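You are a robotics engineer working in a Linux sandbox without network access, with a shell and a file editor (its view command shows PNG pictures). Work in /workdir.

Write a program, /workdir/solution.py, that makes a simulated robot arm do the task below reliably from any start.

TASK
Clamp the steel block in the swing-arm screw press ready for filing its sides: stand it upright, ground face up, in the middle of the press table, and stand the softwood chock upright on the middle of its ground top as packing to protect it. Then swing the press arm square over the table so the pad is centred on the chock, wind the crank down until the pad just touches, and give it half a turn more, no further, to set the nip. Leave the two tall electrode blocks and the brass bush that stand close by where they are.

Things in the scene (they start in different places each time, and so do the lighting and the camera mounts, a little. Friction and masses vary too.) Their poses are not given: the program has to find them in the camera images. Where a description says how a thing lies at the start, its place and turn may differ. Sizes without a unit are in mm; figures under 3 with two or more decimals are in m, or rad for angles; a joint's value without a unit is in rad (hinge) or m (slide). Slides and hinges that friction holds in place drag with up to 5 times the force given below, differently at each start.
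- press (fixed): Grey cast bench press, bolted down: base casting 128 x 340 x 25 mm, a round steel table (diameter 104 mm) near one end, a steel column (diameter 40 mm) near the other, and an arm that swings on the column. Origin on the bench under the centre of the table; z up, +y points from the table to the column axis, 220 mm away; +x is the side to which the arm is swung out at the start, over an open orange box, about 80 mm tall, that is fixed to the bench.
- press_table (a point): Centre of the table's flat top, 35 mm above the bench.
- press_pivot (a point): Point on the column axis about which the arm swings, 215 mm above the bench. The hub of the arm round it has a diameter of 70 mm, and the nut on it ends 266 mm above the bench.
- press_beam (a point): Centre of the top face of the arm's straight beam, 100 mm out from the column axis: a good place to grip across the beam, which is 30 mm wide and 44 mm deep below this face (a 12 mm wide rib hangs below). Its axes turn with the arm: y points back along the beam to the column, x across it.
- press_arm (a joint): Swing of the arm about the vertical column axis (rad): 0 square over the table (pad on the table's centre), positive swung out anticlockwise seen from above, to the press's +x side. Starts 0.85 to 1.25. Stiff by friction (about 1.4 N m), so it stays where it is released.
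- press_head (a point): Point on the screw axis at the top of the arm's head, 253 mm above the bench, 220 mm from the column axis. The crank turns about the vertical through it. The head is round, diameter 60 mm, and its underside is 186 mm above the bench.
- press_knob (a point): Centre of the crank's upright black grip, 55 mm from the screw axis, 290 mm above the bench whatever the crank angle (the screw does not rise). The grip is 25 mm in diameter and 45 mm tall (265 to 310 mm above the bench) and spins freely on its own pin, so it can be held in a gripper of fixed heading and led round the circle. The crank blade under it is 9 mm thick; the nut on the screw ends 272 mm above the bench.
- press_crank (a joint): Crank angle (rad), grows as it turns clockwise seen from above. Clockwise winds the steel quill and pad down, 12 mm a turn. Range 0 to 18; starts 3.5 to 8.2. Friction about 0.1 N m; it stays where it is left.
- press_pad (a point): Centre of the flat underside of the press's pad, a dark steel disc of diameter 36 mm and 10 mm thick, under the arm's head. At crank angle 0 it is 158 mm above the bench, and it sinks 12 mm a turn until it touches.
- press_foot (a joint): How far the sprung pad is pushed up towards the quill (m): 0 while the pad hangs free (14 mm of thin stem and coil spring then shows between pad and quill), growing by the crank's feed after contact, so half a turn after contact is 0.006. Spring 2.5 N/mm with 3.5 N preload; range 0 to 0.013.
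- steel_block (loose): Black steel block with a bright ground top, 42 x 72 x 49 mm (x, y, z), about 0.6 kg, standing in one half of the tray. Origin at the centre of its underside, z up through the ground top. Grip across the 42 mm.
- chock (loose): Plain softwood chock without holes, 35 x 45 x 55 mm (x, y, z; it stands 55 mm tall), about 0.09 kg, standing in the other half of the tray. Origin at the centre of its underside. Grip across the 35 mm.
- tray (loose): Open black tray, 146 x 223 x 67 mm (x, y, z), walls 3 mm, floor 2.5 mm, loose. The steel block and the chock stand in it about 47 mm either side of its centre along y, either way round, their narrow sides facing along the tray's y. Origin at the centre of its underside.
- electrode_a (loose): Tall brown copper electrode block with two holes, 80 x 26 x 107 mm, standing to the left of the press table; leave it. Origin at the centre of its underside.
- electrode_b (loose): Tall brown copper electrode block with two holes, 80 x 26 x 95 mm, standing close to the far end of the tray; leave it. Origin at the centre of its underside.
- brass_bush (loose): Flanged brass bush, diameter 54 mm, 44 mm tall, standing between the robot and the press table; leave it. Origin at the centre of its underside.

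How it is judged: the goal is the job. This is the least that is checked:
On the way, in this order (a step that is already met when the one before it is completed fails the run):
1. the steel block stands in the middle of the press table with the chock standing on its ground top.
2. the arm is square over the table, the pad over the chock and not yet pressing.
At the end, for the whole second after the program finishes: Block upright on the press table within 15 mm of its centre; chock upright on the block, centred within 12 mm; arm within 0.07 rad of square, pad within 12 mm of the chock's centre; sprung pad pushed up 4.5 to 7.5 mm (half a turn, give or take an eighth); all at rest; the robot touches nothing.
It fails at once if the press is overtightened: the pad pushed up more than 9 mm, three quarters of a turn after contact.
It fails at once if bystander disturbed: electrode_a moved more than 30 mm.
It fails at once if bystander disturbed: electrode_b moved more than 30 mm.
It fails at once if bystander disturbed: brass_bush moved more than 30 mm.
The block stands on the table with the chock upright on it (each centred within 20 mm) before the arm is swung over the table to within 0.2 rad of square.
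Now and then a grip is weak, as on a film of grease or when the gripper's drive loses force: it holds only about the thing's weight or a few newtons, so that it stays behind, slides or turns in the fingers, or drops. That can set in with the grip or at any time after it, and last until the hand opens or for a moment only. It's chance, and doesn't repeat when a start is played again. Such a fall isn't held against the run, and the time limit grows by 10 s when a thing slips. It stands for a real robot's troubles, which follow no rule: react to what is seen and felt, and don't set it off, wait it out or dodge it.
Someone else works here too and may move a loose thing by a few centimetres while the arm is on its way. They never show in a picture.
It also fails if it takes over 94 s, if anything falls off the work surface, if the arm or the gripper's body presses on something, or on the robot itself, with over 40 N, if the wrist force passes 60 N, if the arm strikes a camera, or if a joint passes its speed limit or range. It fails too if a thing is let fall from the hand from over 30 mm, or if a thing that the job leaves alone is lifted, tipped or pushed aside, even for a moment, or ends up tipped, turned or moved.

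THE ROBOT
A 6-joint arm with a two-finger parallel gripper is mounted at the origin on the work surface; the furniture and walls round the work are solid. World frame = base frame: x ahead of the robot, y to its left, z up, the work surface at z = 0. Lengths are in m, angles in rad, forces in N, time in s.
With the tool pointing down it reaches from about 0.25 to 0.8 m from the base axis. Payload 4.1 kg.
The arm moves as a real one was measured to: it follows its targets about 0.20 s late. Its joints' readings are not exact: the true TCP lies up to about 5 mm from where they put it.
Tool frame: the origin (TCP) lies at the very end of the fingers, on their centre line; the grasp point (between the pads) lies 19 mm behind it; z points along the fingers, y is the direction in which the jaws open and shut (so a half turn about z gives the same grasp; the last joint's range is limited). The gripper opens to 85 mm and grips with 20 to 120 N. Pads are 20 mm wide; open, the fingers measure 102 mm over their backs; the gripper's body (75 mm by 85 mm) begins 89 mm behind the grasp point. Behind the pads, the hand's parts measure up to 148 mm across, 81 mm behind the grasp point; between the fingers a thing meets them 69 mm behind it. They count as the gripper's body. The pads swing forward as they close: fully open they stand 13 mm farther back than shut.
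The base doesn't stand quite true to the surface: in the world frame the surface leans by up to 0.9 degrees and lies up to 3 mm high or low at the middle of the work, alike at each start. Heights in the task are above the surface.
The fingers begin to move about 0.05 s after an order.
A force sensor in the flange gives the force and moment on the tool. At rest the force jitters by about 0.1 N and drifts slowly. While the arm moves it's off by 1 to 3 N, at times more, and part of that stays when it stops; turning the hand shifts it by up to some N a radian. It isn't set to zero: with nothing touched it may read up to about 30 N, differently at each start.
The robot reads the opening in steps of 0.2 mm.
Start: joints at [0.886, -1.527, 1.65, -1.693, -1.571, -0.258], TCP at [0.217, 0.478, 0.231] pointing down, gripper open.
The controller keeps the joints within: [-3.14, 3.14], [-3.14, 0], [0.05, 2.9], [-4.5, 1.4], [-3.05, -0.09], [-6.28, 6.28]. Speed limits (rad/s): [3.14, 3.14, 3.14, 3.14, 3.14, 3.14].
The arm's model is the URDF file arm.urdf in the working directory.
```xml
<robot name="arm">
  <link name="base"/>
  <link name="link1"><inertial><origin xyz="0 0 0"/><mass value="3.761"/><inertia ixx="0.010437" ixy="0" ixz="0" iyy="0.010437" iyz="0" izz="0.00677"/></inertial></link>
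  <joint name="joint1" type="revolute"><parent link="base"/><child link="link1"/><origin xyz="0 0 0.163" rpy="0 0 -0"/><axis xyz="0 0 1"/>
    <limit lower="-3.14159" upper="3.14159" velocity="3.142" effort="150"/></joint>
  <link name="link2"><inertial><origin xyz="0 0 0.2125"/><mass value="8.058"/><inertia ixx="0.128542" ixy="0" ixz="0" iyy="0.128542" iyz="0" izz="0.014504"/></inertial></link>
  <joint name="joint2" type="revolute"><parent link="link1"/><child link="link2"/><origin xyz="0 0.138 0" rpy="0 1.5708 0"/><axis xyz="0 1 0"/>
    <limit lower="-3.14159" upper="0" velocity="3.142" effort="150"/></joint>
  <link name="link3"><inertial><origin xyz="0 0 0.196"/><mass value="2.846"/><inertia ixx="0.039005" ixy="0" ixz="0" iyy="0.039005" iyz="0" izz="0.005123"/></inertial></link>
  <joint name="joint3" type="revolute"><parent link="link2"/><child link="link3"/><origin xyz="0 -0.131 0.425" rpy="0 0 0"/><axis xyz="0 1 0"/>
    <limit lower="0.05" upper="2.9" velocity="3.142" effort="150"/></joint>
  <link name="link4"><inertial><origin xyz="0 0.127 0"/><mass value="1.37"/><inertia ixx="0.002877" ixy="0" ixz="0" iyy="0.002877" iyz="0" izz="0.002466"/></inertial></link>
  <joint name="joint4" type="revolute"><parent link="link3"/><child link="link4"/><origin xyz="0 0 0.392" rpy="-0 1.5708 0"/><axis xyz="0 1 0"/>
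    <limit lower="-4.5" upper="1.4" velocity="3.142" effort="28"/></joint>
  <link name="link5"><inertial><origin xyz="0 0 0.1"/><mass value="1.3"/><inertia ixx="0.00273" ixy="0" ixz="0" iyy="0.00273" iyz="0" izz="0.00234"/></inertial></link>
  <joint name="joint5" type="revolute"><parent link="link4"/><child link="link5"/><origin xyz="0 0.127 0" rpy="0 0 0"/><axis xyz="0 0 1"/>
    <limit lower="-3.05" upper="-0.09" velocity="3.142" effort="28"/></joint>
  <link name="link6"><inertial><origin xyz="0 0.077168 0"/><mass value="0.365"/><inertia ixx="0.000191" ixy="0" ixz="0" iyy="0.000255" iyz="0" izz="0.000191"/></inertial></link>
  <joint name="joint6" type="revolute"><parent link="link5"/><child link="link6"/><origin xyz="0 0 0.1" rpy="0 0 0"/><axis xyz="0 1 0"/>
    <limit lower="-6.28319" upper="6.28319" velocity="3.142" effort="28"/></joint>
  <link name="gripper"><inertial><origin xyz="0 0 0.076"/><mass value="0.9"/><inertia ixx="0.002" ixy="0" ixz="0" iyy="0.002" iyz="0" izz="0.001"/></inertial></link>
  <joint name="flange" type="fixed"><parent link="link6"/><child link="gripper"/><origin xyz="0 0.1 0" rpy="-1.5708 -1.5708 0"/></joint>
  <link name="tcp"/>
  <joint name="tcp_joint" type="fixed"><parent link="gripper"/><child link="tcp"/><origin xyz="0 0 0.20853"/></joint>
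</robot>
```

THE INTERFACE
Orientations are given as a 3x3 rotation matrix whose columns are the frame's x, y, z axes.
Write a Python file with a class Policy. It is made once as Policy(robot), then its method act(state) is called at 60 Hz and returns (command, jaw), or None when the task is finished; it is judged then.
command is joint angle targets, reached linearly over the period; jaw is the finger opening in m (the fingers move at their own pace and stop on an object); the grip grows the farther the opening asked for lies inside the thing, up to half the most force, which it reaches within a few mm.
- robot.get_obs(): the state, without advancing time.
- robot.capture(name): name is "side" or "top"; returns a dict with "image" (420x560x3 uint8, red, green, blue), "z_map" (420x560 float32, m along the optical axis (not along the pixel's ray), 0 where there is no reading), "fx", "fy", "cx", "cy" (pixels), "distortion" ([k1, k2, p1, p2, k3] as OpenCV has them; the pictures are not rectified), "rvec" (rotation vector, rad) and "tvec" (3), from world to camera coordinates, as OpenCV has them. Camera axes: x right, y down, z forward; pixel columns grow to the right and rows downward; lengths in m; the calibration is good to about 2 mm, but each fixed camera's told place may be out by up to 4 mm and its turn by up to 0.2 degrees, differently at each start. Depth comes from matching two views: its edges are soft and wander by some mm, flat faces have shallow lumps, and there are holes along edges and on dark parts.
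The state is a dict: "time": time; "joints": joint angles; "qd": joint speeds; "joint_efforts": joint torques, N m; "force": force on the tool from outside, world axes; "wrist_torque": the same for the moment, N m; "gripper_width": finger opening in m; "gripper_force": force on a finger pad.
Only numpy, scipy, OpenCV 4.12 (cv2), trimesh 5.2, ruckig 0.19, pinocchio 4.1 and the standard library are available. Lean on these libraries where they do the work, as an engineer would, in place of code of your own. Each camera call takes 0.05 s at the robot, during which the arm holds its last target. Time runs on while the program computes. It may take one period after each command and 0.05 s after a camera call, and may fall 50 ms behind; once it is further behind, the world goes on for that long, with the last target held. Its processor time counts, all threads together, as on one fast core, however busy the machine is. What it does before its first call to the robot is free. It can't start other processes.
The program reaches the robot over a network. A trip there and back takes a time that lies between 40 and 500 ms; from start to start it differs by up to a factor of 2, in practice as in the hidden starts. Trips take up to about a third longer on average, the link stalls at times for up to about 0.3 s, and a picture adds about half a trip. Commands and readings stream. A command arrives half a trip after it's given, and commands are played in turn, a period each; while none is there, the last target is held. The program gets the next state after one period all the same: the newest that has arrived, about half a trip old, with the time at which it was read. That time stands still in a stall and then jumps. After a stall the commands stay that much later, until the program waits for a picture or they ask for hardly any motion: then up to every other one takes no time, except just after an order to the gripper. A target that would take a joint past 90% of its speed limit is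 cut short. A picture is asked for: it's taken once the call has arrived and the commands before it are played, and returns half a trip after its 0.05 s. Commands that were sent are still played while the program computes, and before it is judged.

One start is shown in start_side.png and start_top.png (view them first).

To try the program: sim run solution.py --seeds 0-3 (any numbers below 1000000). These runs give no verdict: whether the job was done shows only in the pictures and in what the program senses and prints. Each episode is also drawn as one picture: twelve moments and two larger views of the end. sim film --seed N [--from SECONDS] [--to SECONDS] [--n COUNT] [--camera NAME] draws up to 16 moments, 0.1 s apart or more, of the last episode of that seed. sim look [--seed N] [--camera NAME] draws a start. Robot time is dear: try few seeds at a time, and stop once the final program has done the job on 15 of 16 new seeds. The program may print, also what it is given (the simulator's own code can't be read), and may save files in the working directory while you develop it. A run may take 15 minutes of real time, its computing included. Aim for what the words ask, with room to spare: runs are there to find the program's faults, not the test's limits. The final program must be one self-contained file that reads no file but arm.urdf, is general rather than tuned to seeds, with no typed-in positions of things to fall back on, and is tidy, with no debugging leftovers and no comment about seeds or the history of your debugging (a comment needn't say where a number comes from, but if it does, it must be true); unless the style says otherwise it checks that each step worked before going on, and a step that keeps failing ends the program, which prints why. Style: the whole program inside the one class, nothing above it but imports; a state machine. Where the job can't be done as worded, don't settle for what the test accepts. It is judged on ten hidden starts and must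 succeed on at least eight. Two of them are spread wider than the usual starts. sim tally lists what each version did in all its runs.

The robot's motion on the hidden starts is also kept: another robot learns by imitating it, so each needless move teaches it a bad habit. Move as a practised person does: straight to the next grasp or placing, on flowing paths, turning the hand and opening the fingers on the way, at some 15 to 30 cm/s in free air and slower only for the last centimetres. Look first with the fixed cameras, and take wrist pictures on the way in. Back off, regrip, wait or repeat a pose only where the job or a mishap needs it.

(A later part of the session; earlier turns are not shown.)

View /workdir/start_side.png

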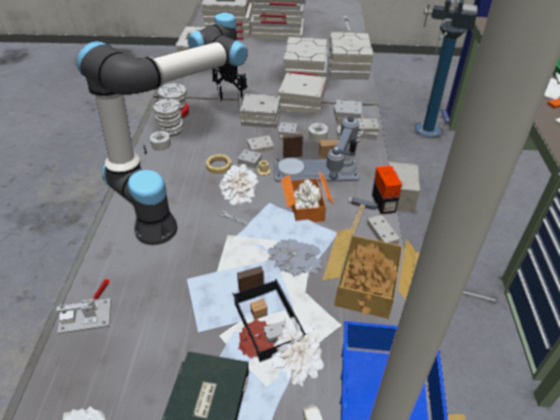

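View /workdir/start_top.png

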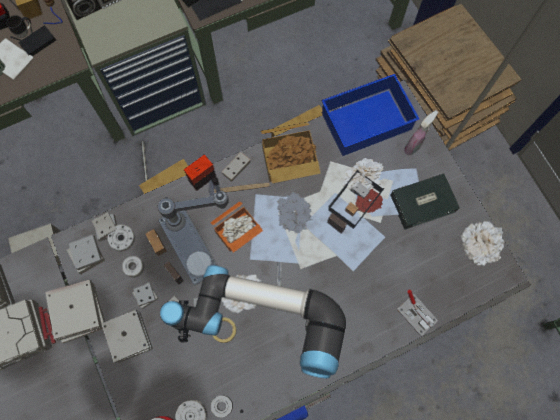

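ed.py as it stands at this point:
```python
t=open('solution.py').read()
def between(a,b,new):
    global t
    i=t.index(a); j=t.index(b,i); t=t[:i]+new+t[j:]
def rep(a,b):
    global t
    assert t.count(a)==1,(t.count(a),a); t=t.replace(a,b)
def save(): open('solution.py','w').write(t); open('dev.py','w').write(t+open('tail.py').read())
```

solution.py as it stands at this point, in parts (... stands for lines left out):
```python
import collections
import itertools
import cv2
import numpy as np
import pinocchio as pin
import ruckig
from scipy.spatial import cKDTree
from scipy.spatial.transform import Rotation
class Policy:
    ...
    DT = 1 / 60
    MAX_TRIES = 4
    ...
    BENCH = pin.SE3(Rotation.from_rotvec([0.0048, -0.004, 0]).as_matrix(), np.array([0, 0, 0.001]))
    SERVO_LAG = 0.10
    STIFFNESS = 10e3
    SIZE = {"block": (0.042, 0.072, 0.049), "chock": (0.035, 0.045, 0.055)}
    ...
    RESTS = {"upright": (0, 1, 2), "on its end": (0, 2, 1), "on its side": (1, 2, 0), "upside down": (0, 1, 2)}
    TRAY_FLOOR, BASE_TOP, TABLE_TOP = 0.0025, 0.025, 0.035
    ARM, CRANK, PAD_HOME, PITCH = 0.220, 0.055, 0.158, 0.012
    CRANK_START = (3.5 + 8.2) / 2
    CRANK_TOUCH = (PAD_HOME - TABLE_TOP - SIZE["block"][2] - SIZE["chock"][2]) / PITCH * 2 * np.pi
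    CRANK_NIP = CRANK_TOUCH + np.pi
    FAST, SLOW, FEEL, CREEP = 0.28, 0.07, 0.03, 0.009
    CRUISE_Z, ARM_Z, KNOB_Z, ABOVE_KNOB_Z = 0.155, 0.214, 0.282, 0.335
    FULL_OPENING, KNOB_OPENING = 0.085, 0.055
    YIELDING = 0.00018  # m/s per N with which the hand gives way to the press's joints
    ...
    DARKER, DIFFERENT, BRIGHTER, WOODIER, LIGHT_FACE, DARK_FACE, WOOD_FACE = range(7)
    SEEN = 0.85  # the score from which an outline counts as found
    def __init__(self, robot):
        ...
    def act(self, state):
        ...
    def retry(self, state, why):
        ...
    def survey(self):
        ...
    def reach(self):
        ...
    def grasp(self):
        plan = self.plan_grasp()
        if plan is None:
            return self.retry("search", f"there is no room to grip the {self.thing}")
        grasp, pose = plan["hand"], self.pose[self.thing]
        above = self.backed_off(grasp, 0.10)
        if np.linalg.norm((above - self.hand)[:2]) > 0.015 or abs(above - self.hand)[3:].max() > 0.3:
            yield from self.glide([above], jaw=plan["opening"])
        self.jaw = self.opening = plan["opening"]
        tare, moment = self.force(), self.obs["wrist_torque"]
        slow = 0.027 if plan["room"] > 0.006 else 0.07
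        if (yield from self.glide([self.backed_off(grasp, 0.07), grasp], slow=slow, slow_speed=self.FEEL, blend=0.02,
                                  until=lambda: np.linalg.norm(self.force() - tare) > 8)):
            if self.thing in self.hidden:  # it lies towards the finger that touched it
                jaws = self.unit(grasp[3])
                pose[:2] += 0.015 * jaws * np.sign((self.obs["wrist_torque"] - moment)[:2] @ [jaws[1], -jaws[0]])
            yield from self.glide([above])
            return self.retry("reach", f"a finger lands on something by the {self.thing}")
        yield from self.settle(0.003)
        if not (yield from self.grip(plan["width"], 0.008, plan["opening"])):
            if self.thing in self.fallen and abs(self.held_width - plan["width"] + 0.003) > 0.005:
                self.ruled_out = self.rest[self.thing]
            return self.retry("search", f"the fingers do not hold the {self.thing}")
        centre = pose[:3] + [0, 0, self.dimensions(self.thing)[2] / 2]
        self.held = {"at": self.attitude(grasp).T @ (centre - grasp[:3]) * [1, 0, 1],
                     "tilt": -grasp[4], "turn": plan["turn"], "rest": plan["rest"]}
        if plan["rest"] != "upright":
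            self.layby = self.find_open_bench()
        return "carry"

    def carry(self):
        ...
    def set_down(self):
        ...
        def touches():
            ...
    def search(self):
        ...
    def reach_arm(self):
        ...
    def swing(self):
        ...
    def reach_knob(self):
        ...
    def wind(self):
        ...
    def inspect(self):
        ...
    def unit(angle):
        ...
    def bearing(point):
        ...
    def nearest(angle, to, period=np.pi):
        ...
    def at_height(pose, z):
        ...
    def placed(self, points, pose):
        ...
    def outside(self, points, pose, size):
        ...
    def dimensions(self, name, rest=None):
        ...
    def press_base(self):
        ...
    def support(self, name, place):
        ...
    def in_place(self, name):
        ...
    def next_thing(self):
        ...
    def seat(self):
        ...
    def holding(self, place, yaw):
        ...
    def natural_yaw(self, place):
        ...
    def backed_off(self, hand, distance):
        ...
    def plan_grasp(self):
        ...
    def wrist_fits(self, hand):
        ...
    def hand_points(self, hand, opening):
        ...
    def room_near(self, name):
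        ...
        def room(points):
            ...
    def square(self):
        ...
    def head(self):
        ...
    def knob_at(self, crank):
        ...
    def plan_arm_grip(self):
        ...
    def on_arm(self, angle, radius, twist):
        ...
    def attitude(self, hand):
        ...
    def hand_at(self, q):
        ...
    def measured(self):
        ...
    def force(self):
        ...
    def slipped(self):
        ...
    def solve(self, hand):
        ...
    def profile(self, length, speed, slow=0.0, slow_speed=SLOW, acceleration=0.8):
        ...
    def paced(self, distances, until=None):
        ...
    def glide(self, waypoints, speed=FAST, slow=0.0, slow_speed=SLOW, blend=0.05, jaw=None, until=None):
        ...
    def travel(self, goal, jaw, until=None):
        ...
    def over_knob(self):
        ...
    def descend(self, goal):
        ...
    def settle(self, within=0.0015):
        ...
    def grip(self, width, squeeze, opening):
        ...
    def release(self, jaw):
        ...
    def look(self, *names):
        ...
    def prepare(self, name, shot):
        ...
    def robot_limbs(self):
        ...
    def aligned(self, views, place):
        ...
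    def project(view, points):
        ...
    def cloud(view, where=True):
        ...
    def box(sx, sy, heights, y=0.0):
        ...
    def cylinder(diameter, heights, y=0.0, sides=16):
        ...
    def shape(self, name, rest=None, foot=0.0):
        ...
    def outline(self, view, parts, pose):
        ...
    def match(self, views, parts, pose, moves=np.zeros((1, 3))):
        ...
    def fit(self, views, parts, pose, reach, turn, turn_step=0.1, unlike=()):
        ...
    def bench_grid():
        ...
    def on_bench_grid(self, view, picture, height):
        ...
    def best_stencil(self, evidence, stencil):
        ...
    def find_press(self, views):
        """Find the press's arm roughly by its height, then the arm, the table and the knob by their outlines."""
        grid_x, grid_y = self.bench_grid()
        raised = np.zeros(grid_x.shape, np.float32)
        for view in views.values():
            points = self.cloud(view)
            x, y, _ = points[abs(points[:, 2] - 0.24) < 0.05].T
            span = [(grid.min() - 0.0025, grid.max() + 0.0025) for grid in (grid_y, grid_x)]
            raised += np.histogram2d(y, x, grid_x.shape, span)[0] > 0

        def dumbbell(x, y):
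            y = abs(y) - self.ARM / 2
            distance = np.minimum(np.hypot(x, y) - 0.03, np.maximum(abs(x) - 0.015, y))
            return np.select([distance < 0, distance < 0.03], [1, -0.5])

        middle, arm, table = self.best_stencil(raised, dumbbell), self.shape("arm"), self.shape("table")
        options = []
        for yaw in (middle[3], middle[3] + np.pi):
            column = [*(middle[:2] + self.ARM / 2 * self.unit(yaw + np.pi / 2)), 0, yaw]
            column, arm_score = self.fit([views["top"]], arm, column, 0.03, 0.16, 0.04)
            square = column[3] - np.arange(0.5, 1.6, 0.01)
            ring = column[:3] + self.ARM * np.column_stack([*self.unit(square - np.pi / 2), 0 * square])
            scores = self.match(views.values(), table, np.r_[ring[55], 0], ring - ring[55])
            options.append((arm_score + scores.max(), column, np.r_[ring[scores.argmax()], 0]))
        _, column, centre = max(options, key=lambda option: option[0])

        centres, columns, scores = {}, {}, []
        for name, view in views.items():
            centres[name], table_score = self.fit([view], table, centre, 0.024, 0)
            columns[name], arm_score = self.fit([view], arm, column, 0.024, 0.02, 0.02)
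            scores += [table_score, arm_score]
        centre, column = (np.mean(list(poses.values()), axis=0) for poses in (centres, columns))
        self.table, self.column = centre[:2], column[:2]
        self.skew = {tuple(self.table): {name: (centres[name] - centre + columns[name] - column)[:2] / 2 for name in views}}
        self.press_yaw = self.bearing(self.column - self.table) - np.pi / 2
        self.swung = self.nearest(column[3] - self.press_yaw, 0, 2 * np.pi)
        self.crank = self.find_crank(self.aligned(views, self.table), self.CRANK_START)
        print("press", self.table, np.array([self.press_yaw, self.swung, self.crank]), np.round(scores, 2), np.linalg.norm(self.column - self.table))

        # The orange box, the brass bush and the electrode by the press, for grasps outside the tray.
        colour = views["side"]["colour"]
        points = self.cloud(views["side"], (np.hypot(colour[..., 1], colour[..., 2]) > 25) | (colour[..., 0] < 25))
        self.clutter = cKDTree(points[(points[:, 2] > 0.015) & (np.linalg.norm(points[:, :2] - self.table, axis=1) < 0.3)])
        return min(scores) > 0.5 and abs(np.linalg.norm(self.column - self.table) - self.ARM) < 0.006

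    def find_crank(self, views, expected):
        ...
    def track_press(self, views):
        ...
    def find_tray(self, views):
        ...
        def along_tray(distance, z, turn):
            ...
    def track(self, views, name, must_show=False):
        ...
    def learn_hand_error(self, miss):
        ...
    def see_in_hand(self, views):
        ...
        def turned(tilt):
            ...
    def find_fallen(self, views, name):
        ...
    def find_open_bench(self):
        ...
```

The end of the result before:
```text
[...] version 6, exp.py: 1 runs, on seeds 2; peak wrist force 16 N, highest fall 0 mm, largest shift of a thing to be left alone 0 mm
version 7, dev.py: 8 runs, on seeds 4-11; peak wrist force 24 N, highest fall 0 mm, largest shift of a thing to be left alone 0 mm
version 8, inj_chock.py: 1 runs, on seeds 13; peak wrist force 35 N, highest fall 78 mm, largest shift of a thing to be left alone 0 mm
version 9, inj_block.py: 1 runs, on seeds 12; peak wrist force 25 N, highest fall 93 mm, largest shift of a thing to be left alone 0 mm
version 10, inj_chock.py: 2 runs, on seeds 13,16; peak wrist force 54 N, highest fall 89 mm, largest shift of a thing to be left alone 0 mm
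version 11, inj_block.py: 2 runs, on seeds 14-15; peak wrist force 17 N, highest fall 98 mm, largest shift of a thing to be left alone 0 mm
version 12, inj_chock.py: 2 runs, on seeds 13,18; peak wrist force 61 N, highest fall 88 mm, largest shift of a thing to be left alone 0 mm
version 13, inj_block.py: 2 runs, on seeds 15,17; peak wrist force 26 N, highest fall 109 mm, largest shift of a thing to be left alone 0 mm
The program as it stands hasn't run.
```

```bash
cd /workdir && ls; ls -t logs | head -5; sim film --seed 13 --from 14 --to 30 --n 12
```

```text
arm.urdf
data
dev.py
e1.py
e2.py
e3.py
e4.py
e5.py
e6.py
ed.py
exp.pkl
exp.py
fin.py
grab.py
inj.py
inj_block.py
inj_chock.py
lg.py
logs
off.py
off2.py
ortho.py
per.py
pics
press.pkl
r.txt
r1.txt
r2.txt
rp.py
sal.py
sh.py
sh2.py
sid.py
solution.py
start_side.png
start_top.png
t1.py
t10.py
t2.py
t3.py
t4.py
t5.py
t6.py
t7.py
t8.py
t9.py
tail.py
tray.pkl
v1.py
v1_solution.py
v2.py
1799219690_2541.pkl
1799219691_2549.pkl
1799219691_2542.pkl
1799219490_2304.pkl
1799219490_2300.pkl
picture: /workdir/pics/part_1_13.png
```

View /workdir/pics/part_1_13.png

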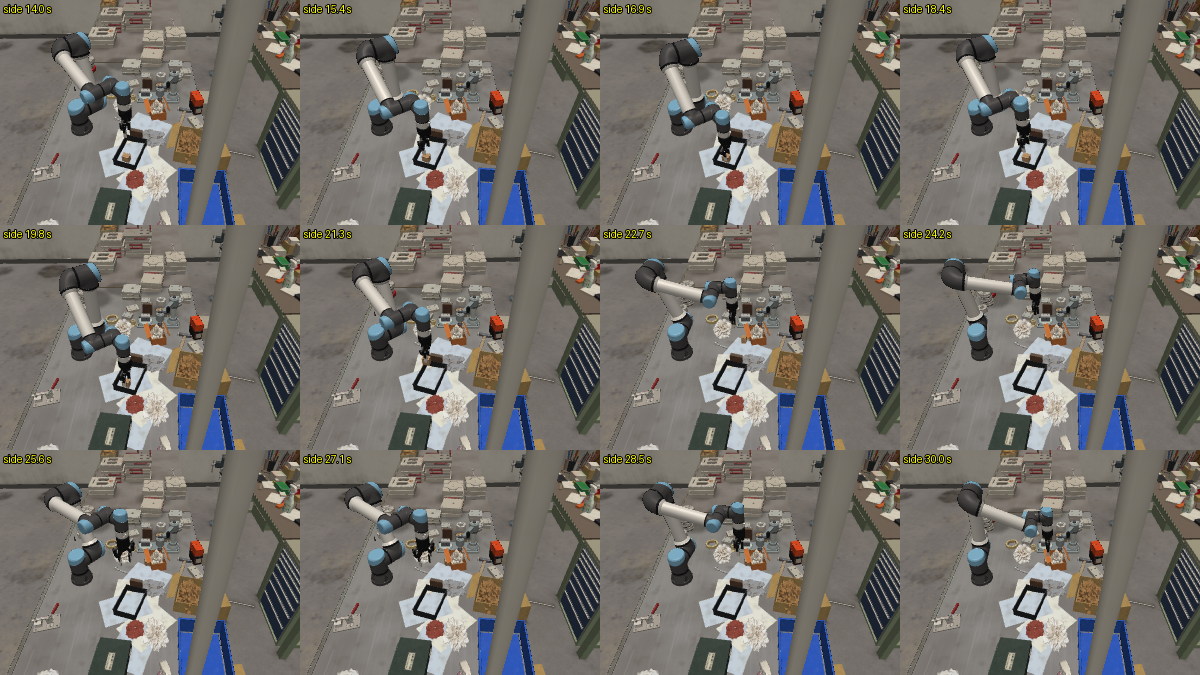

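```bash
cd /workdir && cat > e7.py <<'EOF'
from ed import *
rep('''        self.clutter = cKDTree(points[(points[:, 2] > 0.015) & (np.linalg.norm(points[:, :2] - self.table, axis=1) < 0.3)])
''','''        points = points[(points[:, 2] > 0.015) & (np.linalg.norm(points[:, :2] - self.table, axis=1) < 0.3)]
        self.clutter = cKDTree(np.vstack([points * [1, 1, share] for share in (0.2, 0.4, 0.6, 0.8, 1)]))
''')
rep("# The orange box, the brass bush and the electrode by the press, for grasps outside the tray.",
    "# The orange box, the brass bush and the electrode by the press, taken as solid down to the bench.")
rep('''        slow = 0.027 if plan["room"] > 0.006 else 0.07
        if (yield from self.glide([self.backed_off(grasp, 0.07), grasp], slow=slow, slow_speed=self.FEEL, blend=0.02,
''','''        slow = 0.027 if plan["room"] > 0.006 else 0.07
        by_clutter = self.thing in self.fallen and self.clutter.query(grasp[:3])[0] < 0.06
        slow, speed = (0.085, self.CREEP * 1.5) if by_clutter else (slow, self.FEEL)
        if (yield from self.glide([self.backed_off(grasp, 0.07), grasp], slow=slow, slow_speed=speed, blend=0.02,
''')
rep('''        grasp, pose = plan["hand"], self.pose[self.thing]
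''','''        grasp, pose = plan["hand"], self.pose[self.thing]
        print("plan", plan)
''')
save()
EOF
python3 e7.py; mk(){ (cat solution.py tail.py; echo "THING='$1'; WHERE=$2"; cat inj.py) > inj_$1.py; }; mk chock 0.0; sim run inj_chock.py --seeds 13
```

```text
seed 13: stopped at 61.86 s: the force at the wrist passed 60 N (61.86 s, 3.49 s of it while the program computed)
  peaks (forces smoothed over 0.04 s; joint_speed as a share of its limit): {'wrist_N': 60.02, 'joint_speed': 0.26}
  printed:
    LOG /workdir/logs/1799219849_2731.pkl
    0.00 survey
    press [0.451 0.341] [-1.59   1.072  6.098] [1.8  1.58 1.78 1.39] 0.2205987547483699
    tray [ 0.369 -0.244  0.     2.823] [ 2.67  2.44  1.5  -0.07  0.63  1.5 ] [ 9.7 49.4 89.4] [ -9.4 -52.6  93.8] set()
    0.33 reach
    track tray 2.53 2.54
    track block 1.52 1.52
    track chock 1.41 1.41
    plan {'merit': np.float64(0.008999999999999998), 'hand': array([ 0.395, -0.197,  0.024, -1.822,  0.   ]), 'opening': np.float64(0.06), 'width': np.float64(0.042), 'room': np.float64(0.008999999999999998), 'rest': 'upright', 'turn': np.float64(6.283185307179586)}
    4.36 grasp
    6.75 carry
    in hand [0.784 4.286 0.    0.   ] 1.4214189052581787 0.0 False .
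    9.88 set_down
    touch True 0.376418036636704
    11.34 reach
    track tray 2.53 2.52
    placed block [0.909 4.769] 1.2716600894927979 vs hand [1.65  6.905]
    track chock 1.37 1.38
    plan {'merit': np.float64(0.012), 'hand': array([ 0.345, -0.288,  0.029, -1.9  ,  0.   ]), 'opening': np.float64(0.059000000000000004), 'width': np.float64(0.035), 'room': np.float64(0.012), 'rest': 'upright', 'turn': np.float64(6.283185307179586)}
    14.57 grasp
    17.06 carry
    INJECT 18.725
    Trying again: the chock has slipped from the fingers.
    19.21 search
      fallen? [0.447 0.142 0.    1.244] upright 0.76 True
      fallen? [0.448 0.139 0.    1.444] on its end 0.95 True
      fallen? [0.449 0.143 0.    1.422] on its side 1.2 True
      fallen? [0.451 0.373 0.084 0.178] upright -0.09 False
      fallen? [0.457 0.332 0.084 0.467] on its end -0.09 False
      fallen? [0.456 0.345 0.084 0.222] on its side -0.09 False
      fallen? [ 0.314 -0.312  0.003  0.089] upright 0.06 False
      fallen? [ 0.313 -0.309  0.003  0.156] on its end -0.04 False
      fallen? [ 0.318 -0.311  0.003  0.4  ] on its side -0.12 False
      fallen? [0.454 0.422 0.    0.733] upright -0.09 False
      fallen? [ 0.454  0.434  0.    -1.667] on its end -0.14 False
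      fallen? [ 0.471  0.423  0.    -0.333] on its side -0.25 False
    21.32 reach
    track tray 2.56 2.5
    track block 1.33 1.35
    track chock 1.14 1.15
    plan {'merit': np.float64(-0.007184136806235801), 'hand': array([ 0.453,  0.151,  0.013, -0.149,  0.   ]), 'opening': np.float64(0.079), 'width': np.float64(0.055), 'room': np.float64(0.007815863193764198), 'rest': 'on its side', 'turn': np.float64(1.5707963267948963)}
    26.11 grasp
    Trying again: the fingers do not hold the chock.
    33.82 search
      fallen? [ 0.471  0.161  0.    -0.844] upright 0.85 False
      fallen? [0.452 0.138 0.    1.422] on its end 0.91 True
      fallen? [0.455 0.377 0.084 1.467] upright -0.05 False
      fallen? [0.456 0.333 0.084 0.444] on its end -0.13 False
      fallen? [ 0.317 -0.313  0.003  1.156] upright 0.1 False
      fallen? [ 0.318 -0.313  0.003  1.044] on its end 0.01 False
      fallen? [0.452 0.43  0.    1.356] upright -0.11 False
      fallen? [0.453 0.435 0.    1.578] on its end -0.13 False
    36.95 reach
    track tray 2.56 2.5
    track block 1.33 1.33
    track chock 0.96 0.96
    plan {'merit': np.float64(-0.006353195301927589), 'hand': array([ 0.455,  0.137,  0.017, -0.149,  0.   ]), 'opening': np.float64(0.079), 'width': np.float64(0.055), 'room': np.float64(0.0059468046980724115), 'rest': 'on its end', 'turn': np.float64(1.5707963267948963)}
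    40.33 grasp
    Trying again: the fingers do not hold the chock.
    47.99 search
      fallen? [ 0.473  0.139  0.    -0.578] upright 0.87 False
      fallen? [ 0.453  0.139  0.    -1.644] on its side 1.16 True
      fallen? [ 0.45   0.374  0.084 -0.067] upright -0.08 False
      fallen? [0.456 0.345 0.084 0.2  ] on its side -0.12 False
      fallen? [ 0.314 -0.31   0.003 -0.311] upright 0.02 False
      fallen? [ 0.316 -0.29   0.003 -0.378] on its side -0.15 False
      fallen? [ 0.445  0.427  0.    -0.222] upright -0.11 False
      fallen? [0.435 0.394 0.    0.2  ] on its side -0.26 False
    51.11 reach
    track tray 2.56 2.49
    track block 1.35 1.33
    track chock 1.13 1.14
    plan {'merit': np.float64(-0.005406769405061789), 'hand': array([ 0.456,  0.139,  0.013, -0.074,  0.   ]), 'opening': np.float64(0.079), 'width': np.float64(0.055), 'room': np.float64(0.006893230594938211), 'rest': 'on its side', 'turn': np.float64(-1.5707963267948966)}
    54.48 grasp
seed 13 drawn, picture: /workdir/pics/film_50_13.png
1 run
```

View /workdir/pics/film_50_13.png

```bash
cd /workdir && cat lg.py sh.py; ls -la logs | tail -3
```

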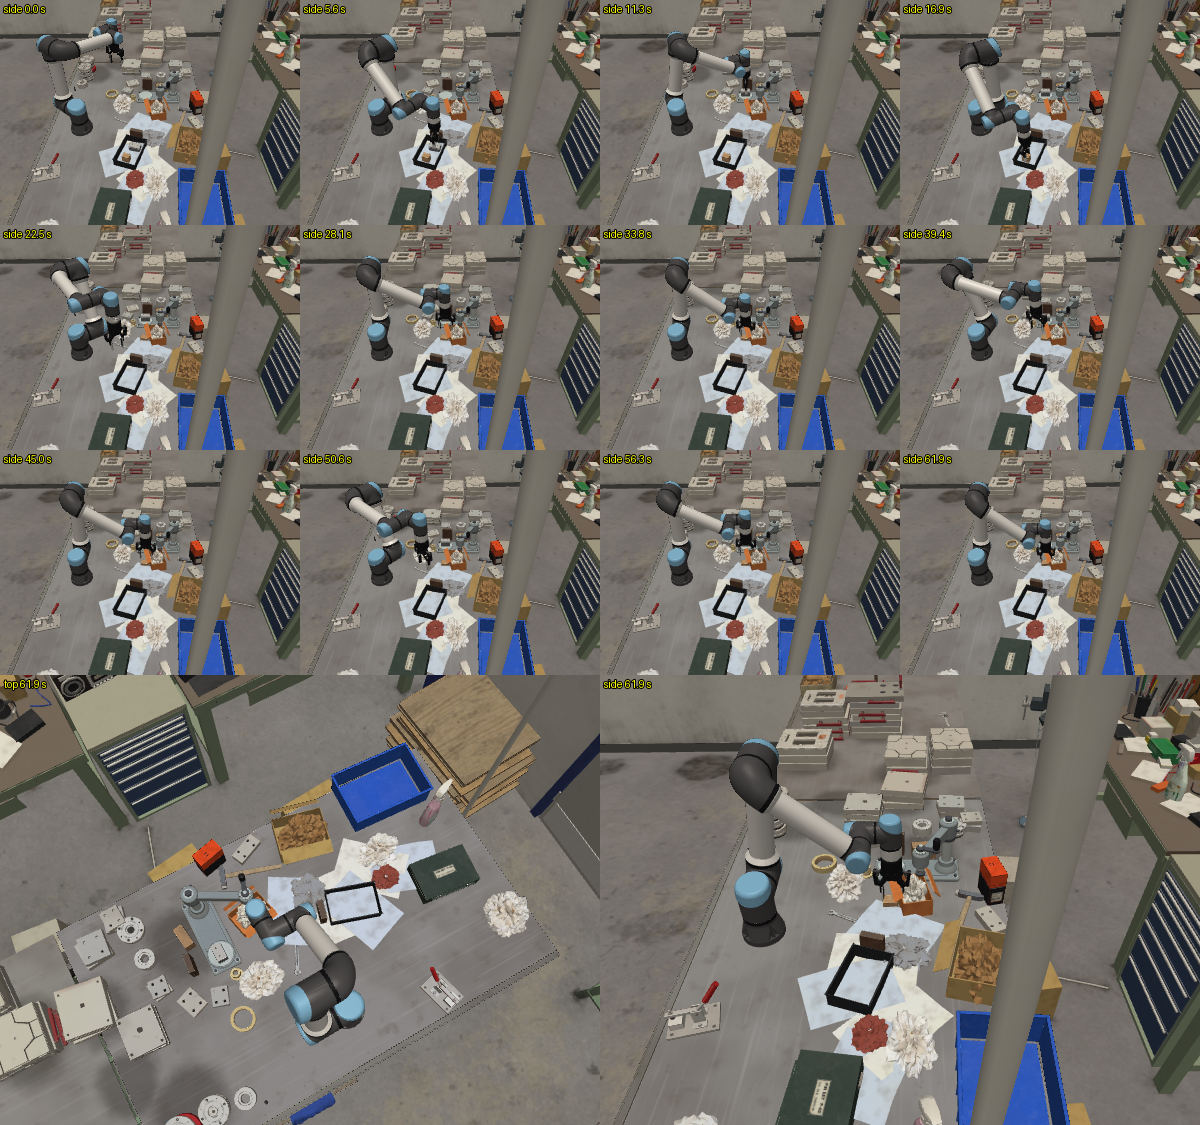

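```text
import sys,pickle,glob,numpy as np,cv2
np.set_printoptions(precision=1,suppress=True,linewidth=220,sign=' ',floatmode='fixed')
def load(i=-1): return pickle.load(open(sorted(glob.glob('logs/*.pkl'))[i] if isinstance(i,int) else i,'rb'))
def show(log,t0,t1,k):
    f0=None
    for st,o,h,j,m in [l for l in log if t0<=l[1]['time']<=t1][::k]:
        if f0 is None: f0=o['force']; m0=o['wrist_torque']
        print('%.2f %-9s'%(o['time'],st),h[:3]*1e3,'err',(m-h[:3])*1e3,'F',o['force']-f0,'M',(o['wrist_torque']-m0)*100,'j %.1f w %.1f g %.1f'%(j*1e3,o['gripper_width']*1e3,o['gripper_force']))
if __name__=='__main__':
    a=sys.argv[1]; log,sh=load(a if '/' in a else int(a)); show(log,float(sys.argv[2]),float(sys.argv[3]),int(sys.argv[4]))
from lg import *; from ortho import proj
a=sys.argv[1]; log,sh=load(a if '/' in a else int(a)); T=[]
for t,st,n,c,h in sh[2:]:
    P=h[:3]-[0,0,.05]; u,v=np.round(proj(c,P)[0]).astype(int); r=48
    im=cv2.resize(np.ascontiguousarray(cv2.copyMakeBorder(c['image'],r,r,r,r,0)[v:v+2*r,u:u+2*r,::-1]),None,fx=5,fy=5,interpolation=cv2.INTER_CUBIC)
    cv2.putText(im,'%.1f %s'%(t,st),(5,20),0,.6,(0,255,0),2); T.append(im)
T+=[0*T[0]]*(-len(T)%4); cv2.imwrite('pics/a.png',np.vstack([np.hstack(T[i:i+4]) for i in range(0,len(T),4)]))
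-rw-r--r-- 1 agent agent 32791173 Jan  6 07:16 1799219690_2541.pkl
-rw-r--r-- 1 agent agent 22483482 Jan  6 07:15 1799219691_2542.pkl
-rw-r--r-- 1 agent agent 27580165 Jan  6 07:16 1799219691_2549.pkl
```

```bash
cd /workdir && (cat inj_chock.py; cat <<'EOF'
B3=Policy
class Policy(B3):
    def act(s, st):
        r=super().act(st)
        if s.tries["the fingers do not hold the chock"]:
            s.look(); s.save(); return None
        return r
EOF
) > inj2.py; sim run inj2.py --seeds 13 | tail -12; python3 sh.py -1; python3 lg.py -1 26 40 12 | tail -32
```

View /workdir/pics/a.png

```text
    swing give [3.145 1.504] 7.711369876431981 1.279277279040228
    103.59 reach_knob
    track press [ 0.004  0.012  1.366 -0.032]
    104.83 wind
    wind give [-1.304  1.009]
    110.32 inspect
    track press [-0.014 -0.006  1.369 -0.002]
    packing [1.758 0.13 ] [ 1.303 -0.997  0.     0.   ] 0.9555214643478394
    Clamped: arm -0.008 rad from square, crank 0.50 turn past touching.
    111.13 end
seed 13 drawn, picture: /workdir/pics/film_51_13.png
1 run
33.20 carry     [ 445.6  140.1   19.4] err [ 0.8  0.0 -5.6] F [ 1.2  0.5  8.0] M [ 14.2 -26.9  -2.4] j 37.0 w 41.4 g 59.4
33.40 carry     [ 445.6  140.1   53.9] err [ -0.4  -0.0 -32.0] F [-0.1 -0.5 -4.1] M [ 3.0 -4.0 -0.8] j 37.0 w 41.4 g 60.3
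33.60 carry     [ 445.6  140.1  108.7] err [ -0.2  -0.0 -49.2] F [ 0.4 -0.0 -2.2] M [ 2.7 -5.1 -1.1] j 37.0 w 41.4 g 60.3
33.80 carry     [ 439.1  134.6  152.1] err [  6.4   5.3 -37.4] F [-0.7 -0.1 -1.9] M [ 6.3 -8.4 -2.2] j 37.0 w 41.4 g 60.3
34.00 carry     [ 426.5  123.9  155.0] err [11.6  9.5 -1.9] F [ 1.1  0.5 -0.5] M [ 6.4 -4.8 -4.9] j 37.0 w 41.4 g 60.4
34.20 carry     [ 413.9  113.1  155.0] err [ 11.2   9.5   0.1] F [ 2.4 -0.3 -2.0] M [ 7.7 -2.2 -8.0] j 37.0 w 41.4 g 60.4
34.40 carry     [ 401.3  102.4  155.0] err [11.1  9.6 -0.0] F [ 2.2 -0.0 -1.2] M [12.4 -2.6 -5.3] j 37.0 w 41.4 g 60.4
34.60 carry     [ 388.7   91.6  155.0] err [11.1  9.5 -0.1] F [ 2.3  0.2 -1.3] M [18.4 -4.9  3.6] j 37.0 w 41.4 g 60.4
34.80 carry     [ 376.1   80.8  155.0] err [11.1  9.5 -0.1] F [ 1.3  0.1 -1.2] M [20.9 -6.8 13.8] j 37.0 w 41.4 g 60.4
35.00 carry     [ 363.9   70.4  146.6] err [ 10.8   9.2   8.4] F [ 3.2  0.1 -0.9] M [ 22.8 -10.9  25.8] j 37.0 w 41.4 g 60.4
35.20 carry     [ 359.9   67.1   96.1] err [  3.6   2.5  45.6] F [ 1.9 -0.9  1.3] M [18.9 -9.3 40.6] j 37.0 w 41.4 g 60.4
35.40 carry     [ 359.9   67.1   53.7] err [ 0.1 -0.1 36.9] F [ 2.6 -1.4 -1.8] M [ 26.1 -14.8  43.7] j 37.0 w 41.4 g 60.4
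35.60 carry     [ 359.9   67.1   41.1] err [-0.4  0.0  9.9] F [ 2.6 -0.3 -2.2] M [ 26.1 -16.1  44.7] j 37.0 w 41.4 g 60.4
35.96 set_down  [ 359.9   67.1   40.2] err [-0.1  0.0  0.6] F [ 2.9 -0.6 -1.2] M [ 26.7 -17.2  45.2] j 37.0 w 41.4 g 60.4
36.16 set_down  [ 359.9   67.1   28.5] err [  0.1   0.0  10.4] F [ 2.9  0.3 -0.4] M [ 27.2 -14.6  44.8] j 37.0 w 41.4 g 60.4
36.36 set_down  [ 359.9   67.1   20.2] err [-0.1  0.0  6.2] F [ 3.0 -0.4 -1.9] M [ 26.3 -14.5  45.3] j 37.0 w 41.4 g 60.4
36.56 set_down  [ 359.9   67.1   18.4] err [-0.1  0.0  1.5] F [ 2.0  0.1  4.3] M [ 36.3  23.4  41.5] j 37.0 w 41.4 g 60.8
36.76 reach     [ 359.9   67.1   18.4] err [ 0.2 -0.0  0.2] F [ 2.2 -0.5 -0.2] M [ 28.3 -12.1  45.6] j 63.0 w 48.5 g 0.0
36.96 reach     [ 359.9   67.1   26.4] err [-0.1  0.0 -7.9] F [ 2.8 -0.2 -0.7] M [ 24.8 -13.9  45.1] j 63.0 w 63.0 g 0.0
37.16 reach     [ 359.9   67.1   63.5] err [ -0.3   0.0 -34.2] F [ 2.6 -0.8 -2.3] M [ 24.3 -15.2  45.9] j 63.0 w 63.0 g 0.0
37.36 reach     [ 359.8   67.8  118.7] err [  0.1  -0.7 -49.4] F [ 3.0 -0.9 -1.7] M [ 23.1 -13.8  46.0] j 63.0 w 63.0 g 0.0
37.56 reach     [ 353.5  101.7  155.0] err [  6.2 -32.3 -30.3] F [ 2.8 -0.5 -1.0] M [  6.2 -18.4  45.8] j 63.0 w 63.0 g 0.0
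37.76 reach     [ 347.4  134.6  145.6] err [  5.8 -27.4   9.1] F [ 3.0 -1.5  0.7] M [ 20.6 -15.6  45.8] j 63.0 w 63.0 g 0.0
37.96 reach     [ 347.3  135.2  131.6] err [ 0.1 -0.8 12.7] F [ 2.0  0.9  0.3] M [62.5 -8.3 44.2] j 69.0 w 63.5 g 0.0
38.16 reach     [ 347.3  135.2  117.5] err [-0.1  0.1 12.5] F [ 2.8  0.0 -0.9] M [87.3 -7.5 45.4] j 69.0 w 69.1 g 0.0
38.36 reach     [ 347.3  135.2  103.4] err [-0.1 -0.0 12.4] F [ 2.5  0.5 -1.1] M [118.6  -2.7  47.3] j 69.0 w 69.1 g 0.0
38.56 reach     [ 347.3  135.2   90.5] err [-0.1 -0.0 11.3] F [ 2.3  0.6 -0.4] M [ 149.7    1.6   47.3] j 69.0 w 69.1 g 0.0
38.76 reach     [ 347.3  135.2   84.3] err [-0.2  0.0  5.1] F [ 2.5  1.5 -0.5] M [ 181.2    4.3   48.0] j 69.0 w 69.1 g 0.0
39.27 grasp     [ 347.3  135.2   83.6] err [-0.0  0.1  0.1] F [ 2.5  0.8 -1.3] M [ 181.5    3.9   50.0] j 69.0 w 69.1 g 0.0
39.37 grasp     [ 348.9  126.9   75.2] err [-1.6  8.4  8.5] F [ 2.1  1.0 -1.2] M [ 181.7    5.0   50.8] j 69.0 w 69.1 g 0.0
39.67 grasp     [ 353.5  103.5   51.4] err [-5.6 29.1 29.7] F [ 2.1  2.3 -1.2] M [ 182.5    5.3   51.2] j 69.0 w 69.1 g 0.0
39.87 grasp     [ 356.7   87.1   34.7] err [-5.9 31.9 32.4] F [ 1.2  2.4 -1.3] M [ 182.7    4.8   50.6] j 69.0 w 69.1 g 0.0
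```

```text
read_image /workdir/pics/a.png failed: ret.returncode=1, ret.stderr=b'convert: the picture is 1920x4800 pixels; each side may be at most 4096\n'
```

```bash
cd /workdir && python3 -c "
import cv2; a=cv2.imread('pics/a.png'); cv2.imwrite('pics/a.png',cv2.resize(a,None,fx=.6,fy=.6,interpolation=cv2.INTER_AREA))
from lg import *
log,sh=load(-1); last=None
for st,o,h,j,m in log:
    if st!=last: print('%.1f'%o['time'],st,h[:3]*1e3,'%.2f %.2f'%tuple(h[3:]),'j %.1f w %.1f'%(j*1e3,o['gripper_width']*1e3)); last=st
"
```

View /workdir/pics/a.png

```text
0.0 survey [ 218.2  479.0  227.0] -0.43 0.00 j 85.0 w 85.5
0.3 reach [ 218.2  479.0  227.0] -0.43 0.00 j 85.0 w 85.5
4.3 grasp [ 394.8 -197.2  123.5] -1.82 0.00 j 60.0 w 60.0
6.8 carry [ 394.8 -197.2   23.5] -1.82 0.00 j 34.0 w 39.0
9.9 set_down [ 451.4  340.9   84.0] -1.59 0.00 j 34.0 w 38.7
11.4 reach [ 450.7  339.1   55.2] -1.59 0.00 j 60.0 w 46.1
14.6 grasp [ 344.4 -288.3  129.5] -1.92 0.00 j 59.0 w 59.0
17.0 carry [ 344.4 -288.3   29.5] -1.92 0.00 j 27.0 w 31.8
19.2 search [ 371.9  119.1  155.0] -1.71 0.00 j 59.0 w 26.9
21.3 reach [ 299.1 -200.3  240.0] -2.61 0.00 j 59.0 w 59.0
25.5 grasp [ 445.6  140.1  113.0] -1.13 0.00 j 63.0 w 63.0
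33.0 carry [ 445.6  140.1   13.0] -1.13 0.00 j 37.0 w 41.4
35.7 set_down [ 359.9   67.1   41.0] -2.95 0.00 j 37.0 w 41.4
36.8 reach [ 359.9   67.1   18.4] -2.95 0.00 j 63.0 w 48.5
38.9 grasp [ 347.3  135.2   83.7] -2.95 -0.79 j 69.0 w 69.1
41.5 carry [ 360.8   65.8   13.0] -2.95 -0.79 j 37.0 w 42.4
45.7 set_down [ 456.4  339.5  135.3] -4.73 0.79 j 37.0 w 41.4
49.2 reach_arm [ 446.0  339.7  104.0] -4.73 0.59 j 69.0 w 48.5
51.9 reach [ 589.8  189.5  335.0] -3.66 0.00 j 58.0 w 58.1
54.0 search [ 440.0  344.1  211.0] -3.14 0.00 j 69.0 w 59.0
57.5 reach [350.0 -84.3 240.0] -4.04 0.00 j 69.0 w 69.1
62.5 grasp [ 440.0  344.1  211.0] -3.14 0.00 j 59.0 w 59.0
65.2 carry [ 440.0  344.1  111.0] -3.14 0.00 j 27.0 w 31.8
66.0 search [ 415.9  279.4  182.5] -3.35 0.00 j 59.0 w 26.9
67.1 grasp [ 415.9  279.4  204.0] -3.35 0.00 j 59.0 w 59.0
70.4 carry [ 440.0  344.1  111.0] -3.14 0.00 j 27.0 w 31.8
74.0 set_down [ 369.3 -247.5   57.5] -5.03 0.00 j 27.0 w 31.8
75.6 reach [ 369.3 -247.5   29.3] -5.03 0.00 j 59.0 w 39.0
80.7 search [ 367.9  340.2  131.7] -1.52 -0.79 j 59.0 w 65.9
85.8 reach [355.8 -55.1 240.0] -2.42 0.00 j 59.0 w 59.0
89.7 grasp [ 369.4 -244.2  129.5] -1.89 0.00 j 59.0 w 59.0
92.2 carry [ 369.4 -244.2   29.5] -1.89 0.00 j 27.0 w 31.8
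95.3 set_down [ 451.8  339.9  139.0] -1.59 0.00 j 27.0 w 31.8
96.8 reach_arm [ 447.5  339.6  109.5] -1.59 0.00 j 59.0 w 39.0
99.2 swing [ 589.8  188.9  335.0] -0.52 0.00 j 58.0 w 58.1
103.6 reach_knob [ 503.0  338.3  215.5] -1.60 0.00 j 58.0 w 35.0
104.8 wind [ 460.7  284.6  335.0] -1.59 0.00 j 55.0 w 58.1
110.3 inspect [ 422.0  293.0  282.0] -1.59 0.00 j 55.0 w 27.2
111.1 end [ 422.0  293.0  350.0] -1.59 0.00 j 55.0 w 54.9
```

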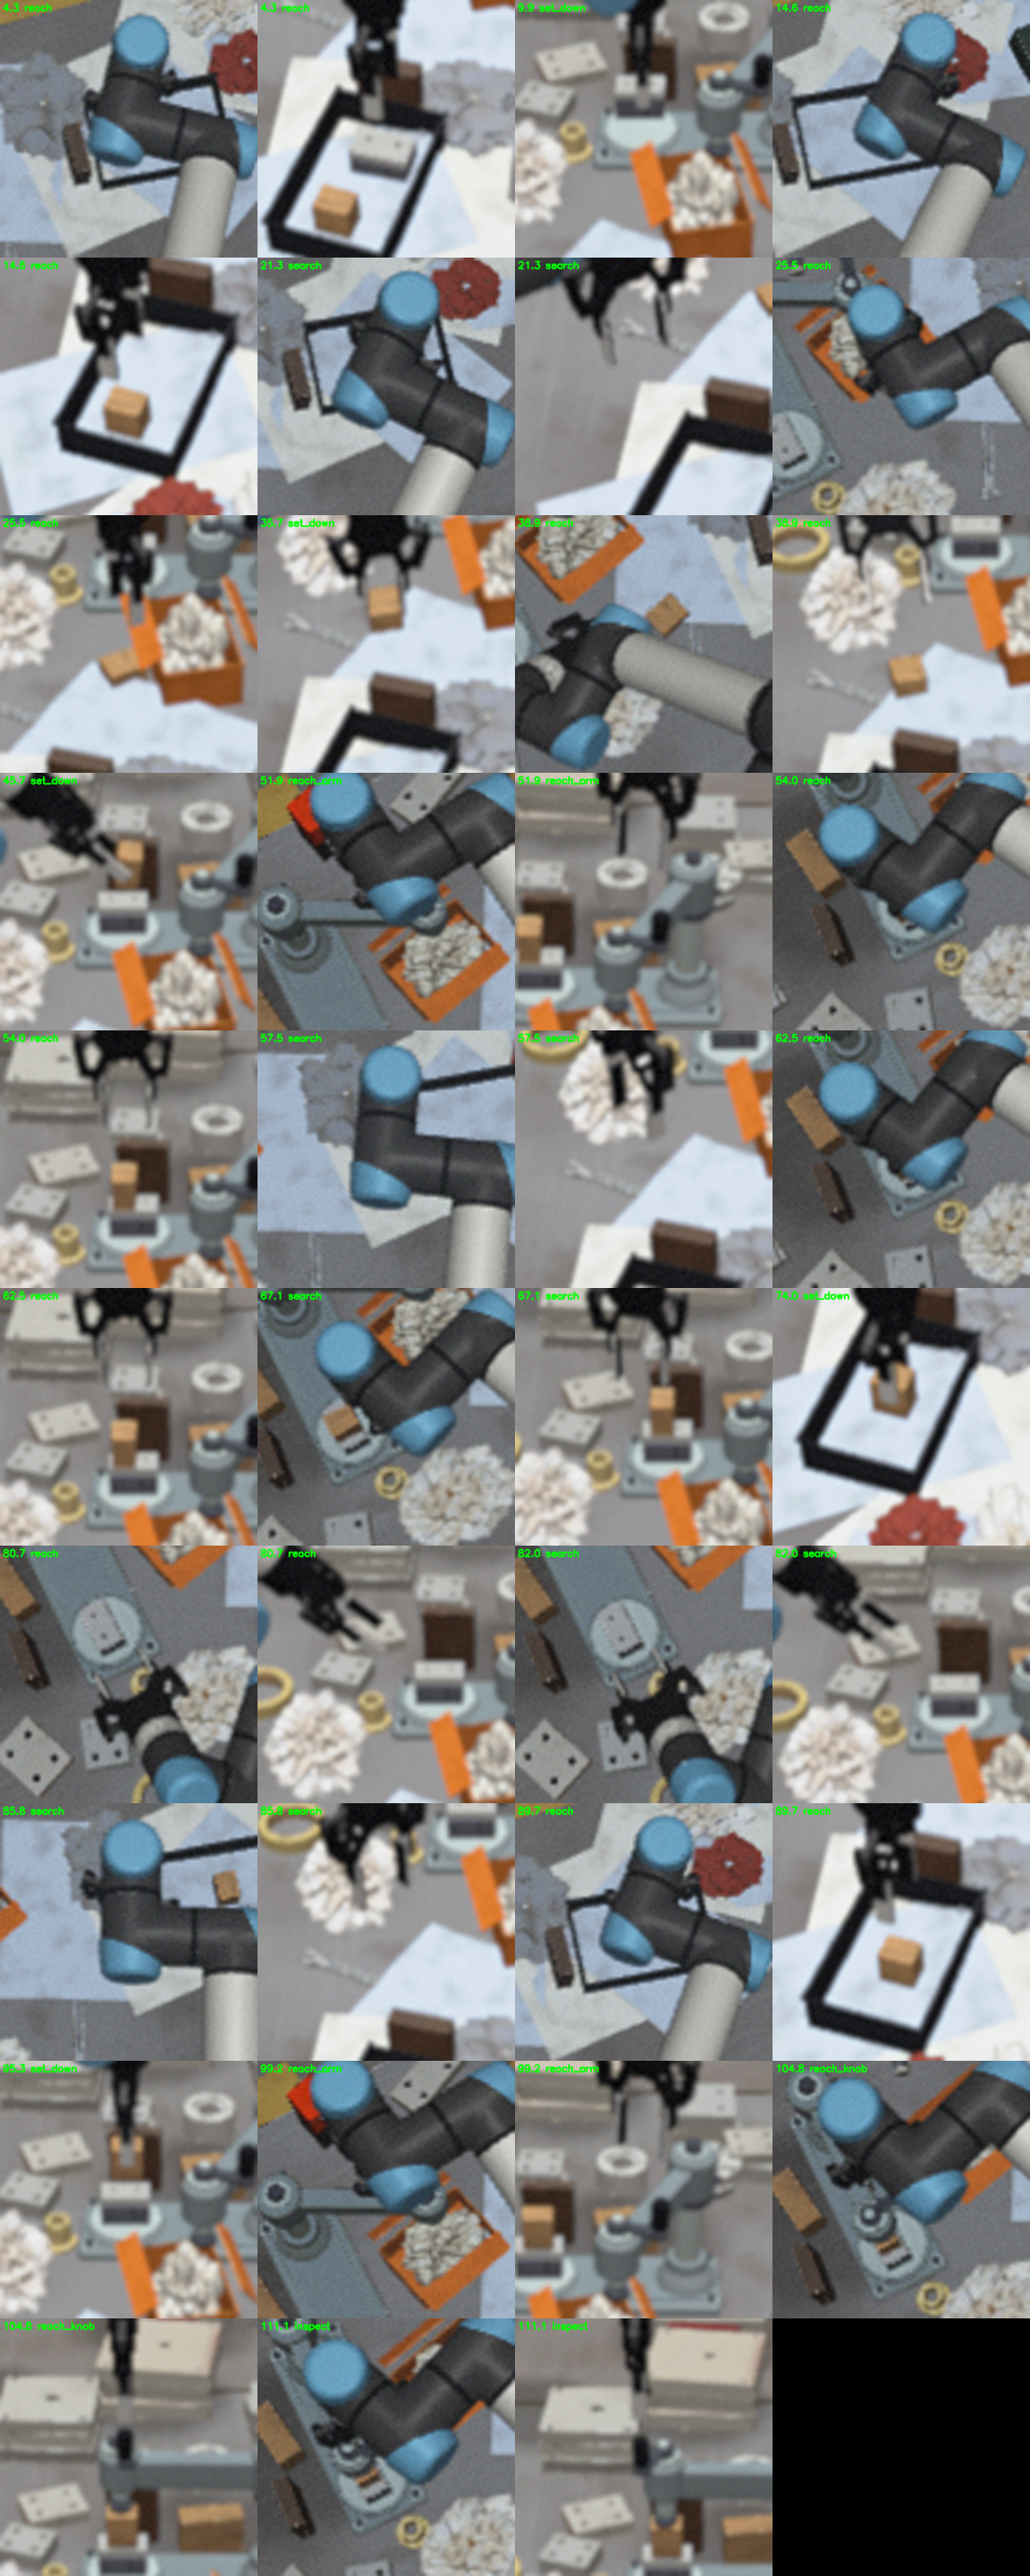

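```bash
cd /workdir && cat rp.py; cat > rp2.py <<'EOF'
from lg import *
import solution, sys
log,sh=load(sys.argv[1] if '/' in sys.argv[1] else int(sys.argv[1]))
np.set_printoptions(precision=3)
class R:
    q=[]
    def capture(s,n):
        c=s.q.pop(0); return {**c,'z_map':c['z_map'].astype(np.float32)}
r=R(); p=solution.Policy(r); r.q=[sh[0][3],sh[1][3]]
p.act(log[0][1]); p.act(log[1][1])
for t,st,n,c,h in sh:
    if st=='set_down' and abs(h[4])>.5:
        o=[l for l in log if l[1]['time']<=t][-1][1]
        p.obs=o; p.q=np.array(o['joints']); p.hand=h.copy(); r.q=[c]; views=p.look('side')
        name=sys.argv[2]; p.thing=name
        turn=float(sys.argv[3])
        for slid in (False,True):
            seat=np.array([*p.table, 0.084 if name=='chock' else .035])
            centre=seat+[0,0,.028+p.SIZE[name][2]/2]
            p.held={'at':p.attitude(h).T@(centre-h[:3]),'tilt':h[4],'turn':turn,'rest':'upright'}; p.has_slid=slid
            print(p.held); print(p.see_in_hand(views))
        v=p.aligned(views,p.table)[0]
        im=cv2.resize(c['image'][...,::-1],None,fx=10,fy=10,interpolation=cv2.INTER_CUBIC)
        fr=cv2.resize(v['free'],None,fx=5,fy=5); im[fr<.5]//=2
        for u,w,*_ in p.outline(v,p.shape(name,'upright'),np.r_[seat+[0,0,.028],h[3]+turn]): cv2.circle(im,(int(u*10+5),int(w*10+5)),2,(0,255,0),-1)
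        u,w=(p.project(v,centre)[0]*10).astype(int); cv2.imwrite('pics/a.png',im[w-350:w+350,u-350:u+350])
EOF
python3 rp2.py -1 chock 1.5708
```

View /workdir/pics/a.png

```text
# replay a log's pictures: survey, then the search pictures
from lg import *
from solution import Policy
np.set_printoptions(precision=3)
log,sh=load(sys.argv[1]); p=Policy(None)
def at(t):
    p.obs=[l for l in log if l[1]['time']<=t][-1][1]; p.q=p.obs['joints']; p.hand=p.hand_at(p.q)
    return {s[2]:p.prepare(s[2],{**s[3],'z_map':s[3]['z_map'].astype(np.float32)}) for s in sh if s[0]==t}
p.before=p.first_views=at(0); p.find_press(p.before); p.find_tray(p.before); print(p.find_open_bench())
p.before=at([s[0] for s in sh if s[1]=='reach'][0]); p.thing=sys.argv[2]
v=at([s[0] for s in sh if s[1]=='search'][0]); print(p.find_fallen(v,sys.argv[2]),p.plan_grasp()); p.before=v; print(p.find_open_bench())

press [ 0.451  0.341] [-1.590  1.072  6.098] [ 1.800  1.580  1.780  1.380] 0.2206732842937031
tray [ 0.369 -0.244  0.000  2.823] [ 2.670  2.450  1.500 -0.070  0.630  1.500] [ 10.000  49.700  88.100] [ -9.400 -52.600  93.800] set()
{'at': array([ 0.001,  0.001, -0.007]), 'tilt': np.float64(0.7853981633974483), 'turn': 1.5708, 'rest': 'upright'}
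in hand [ 12.901  10.149   0.000   0.000] 1.4466313123703003 0.0 False .
-0.007561948335277815
{'at': array([ 0.001,  0.001, -0.007]), 'tilt': np.float64(0.7853981633974483), 'turn': 1.5708, 'rest': 'upright'}
in hand [ 10.202   5.101   0.000   0.000] 1.6025753021240234 0.2 True .
-0.003841044453712983
```

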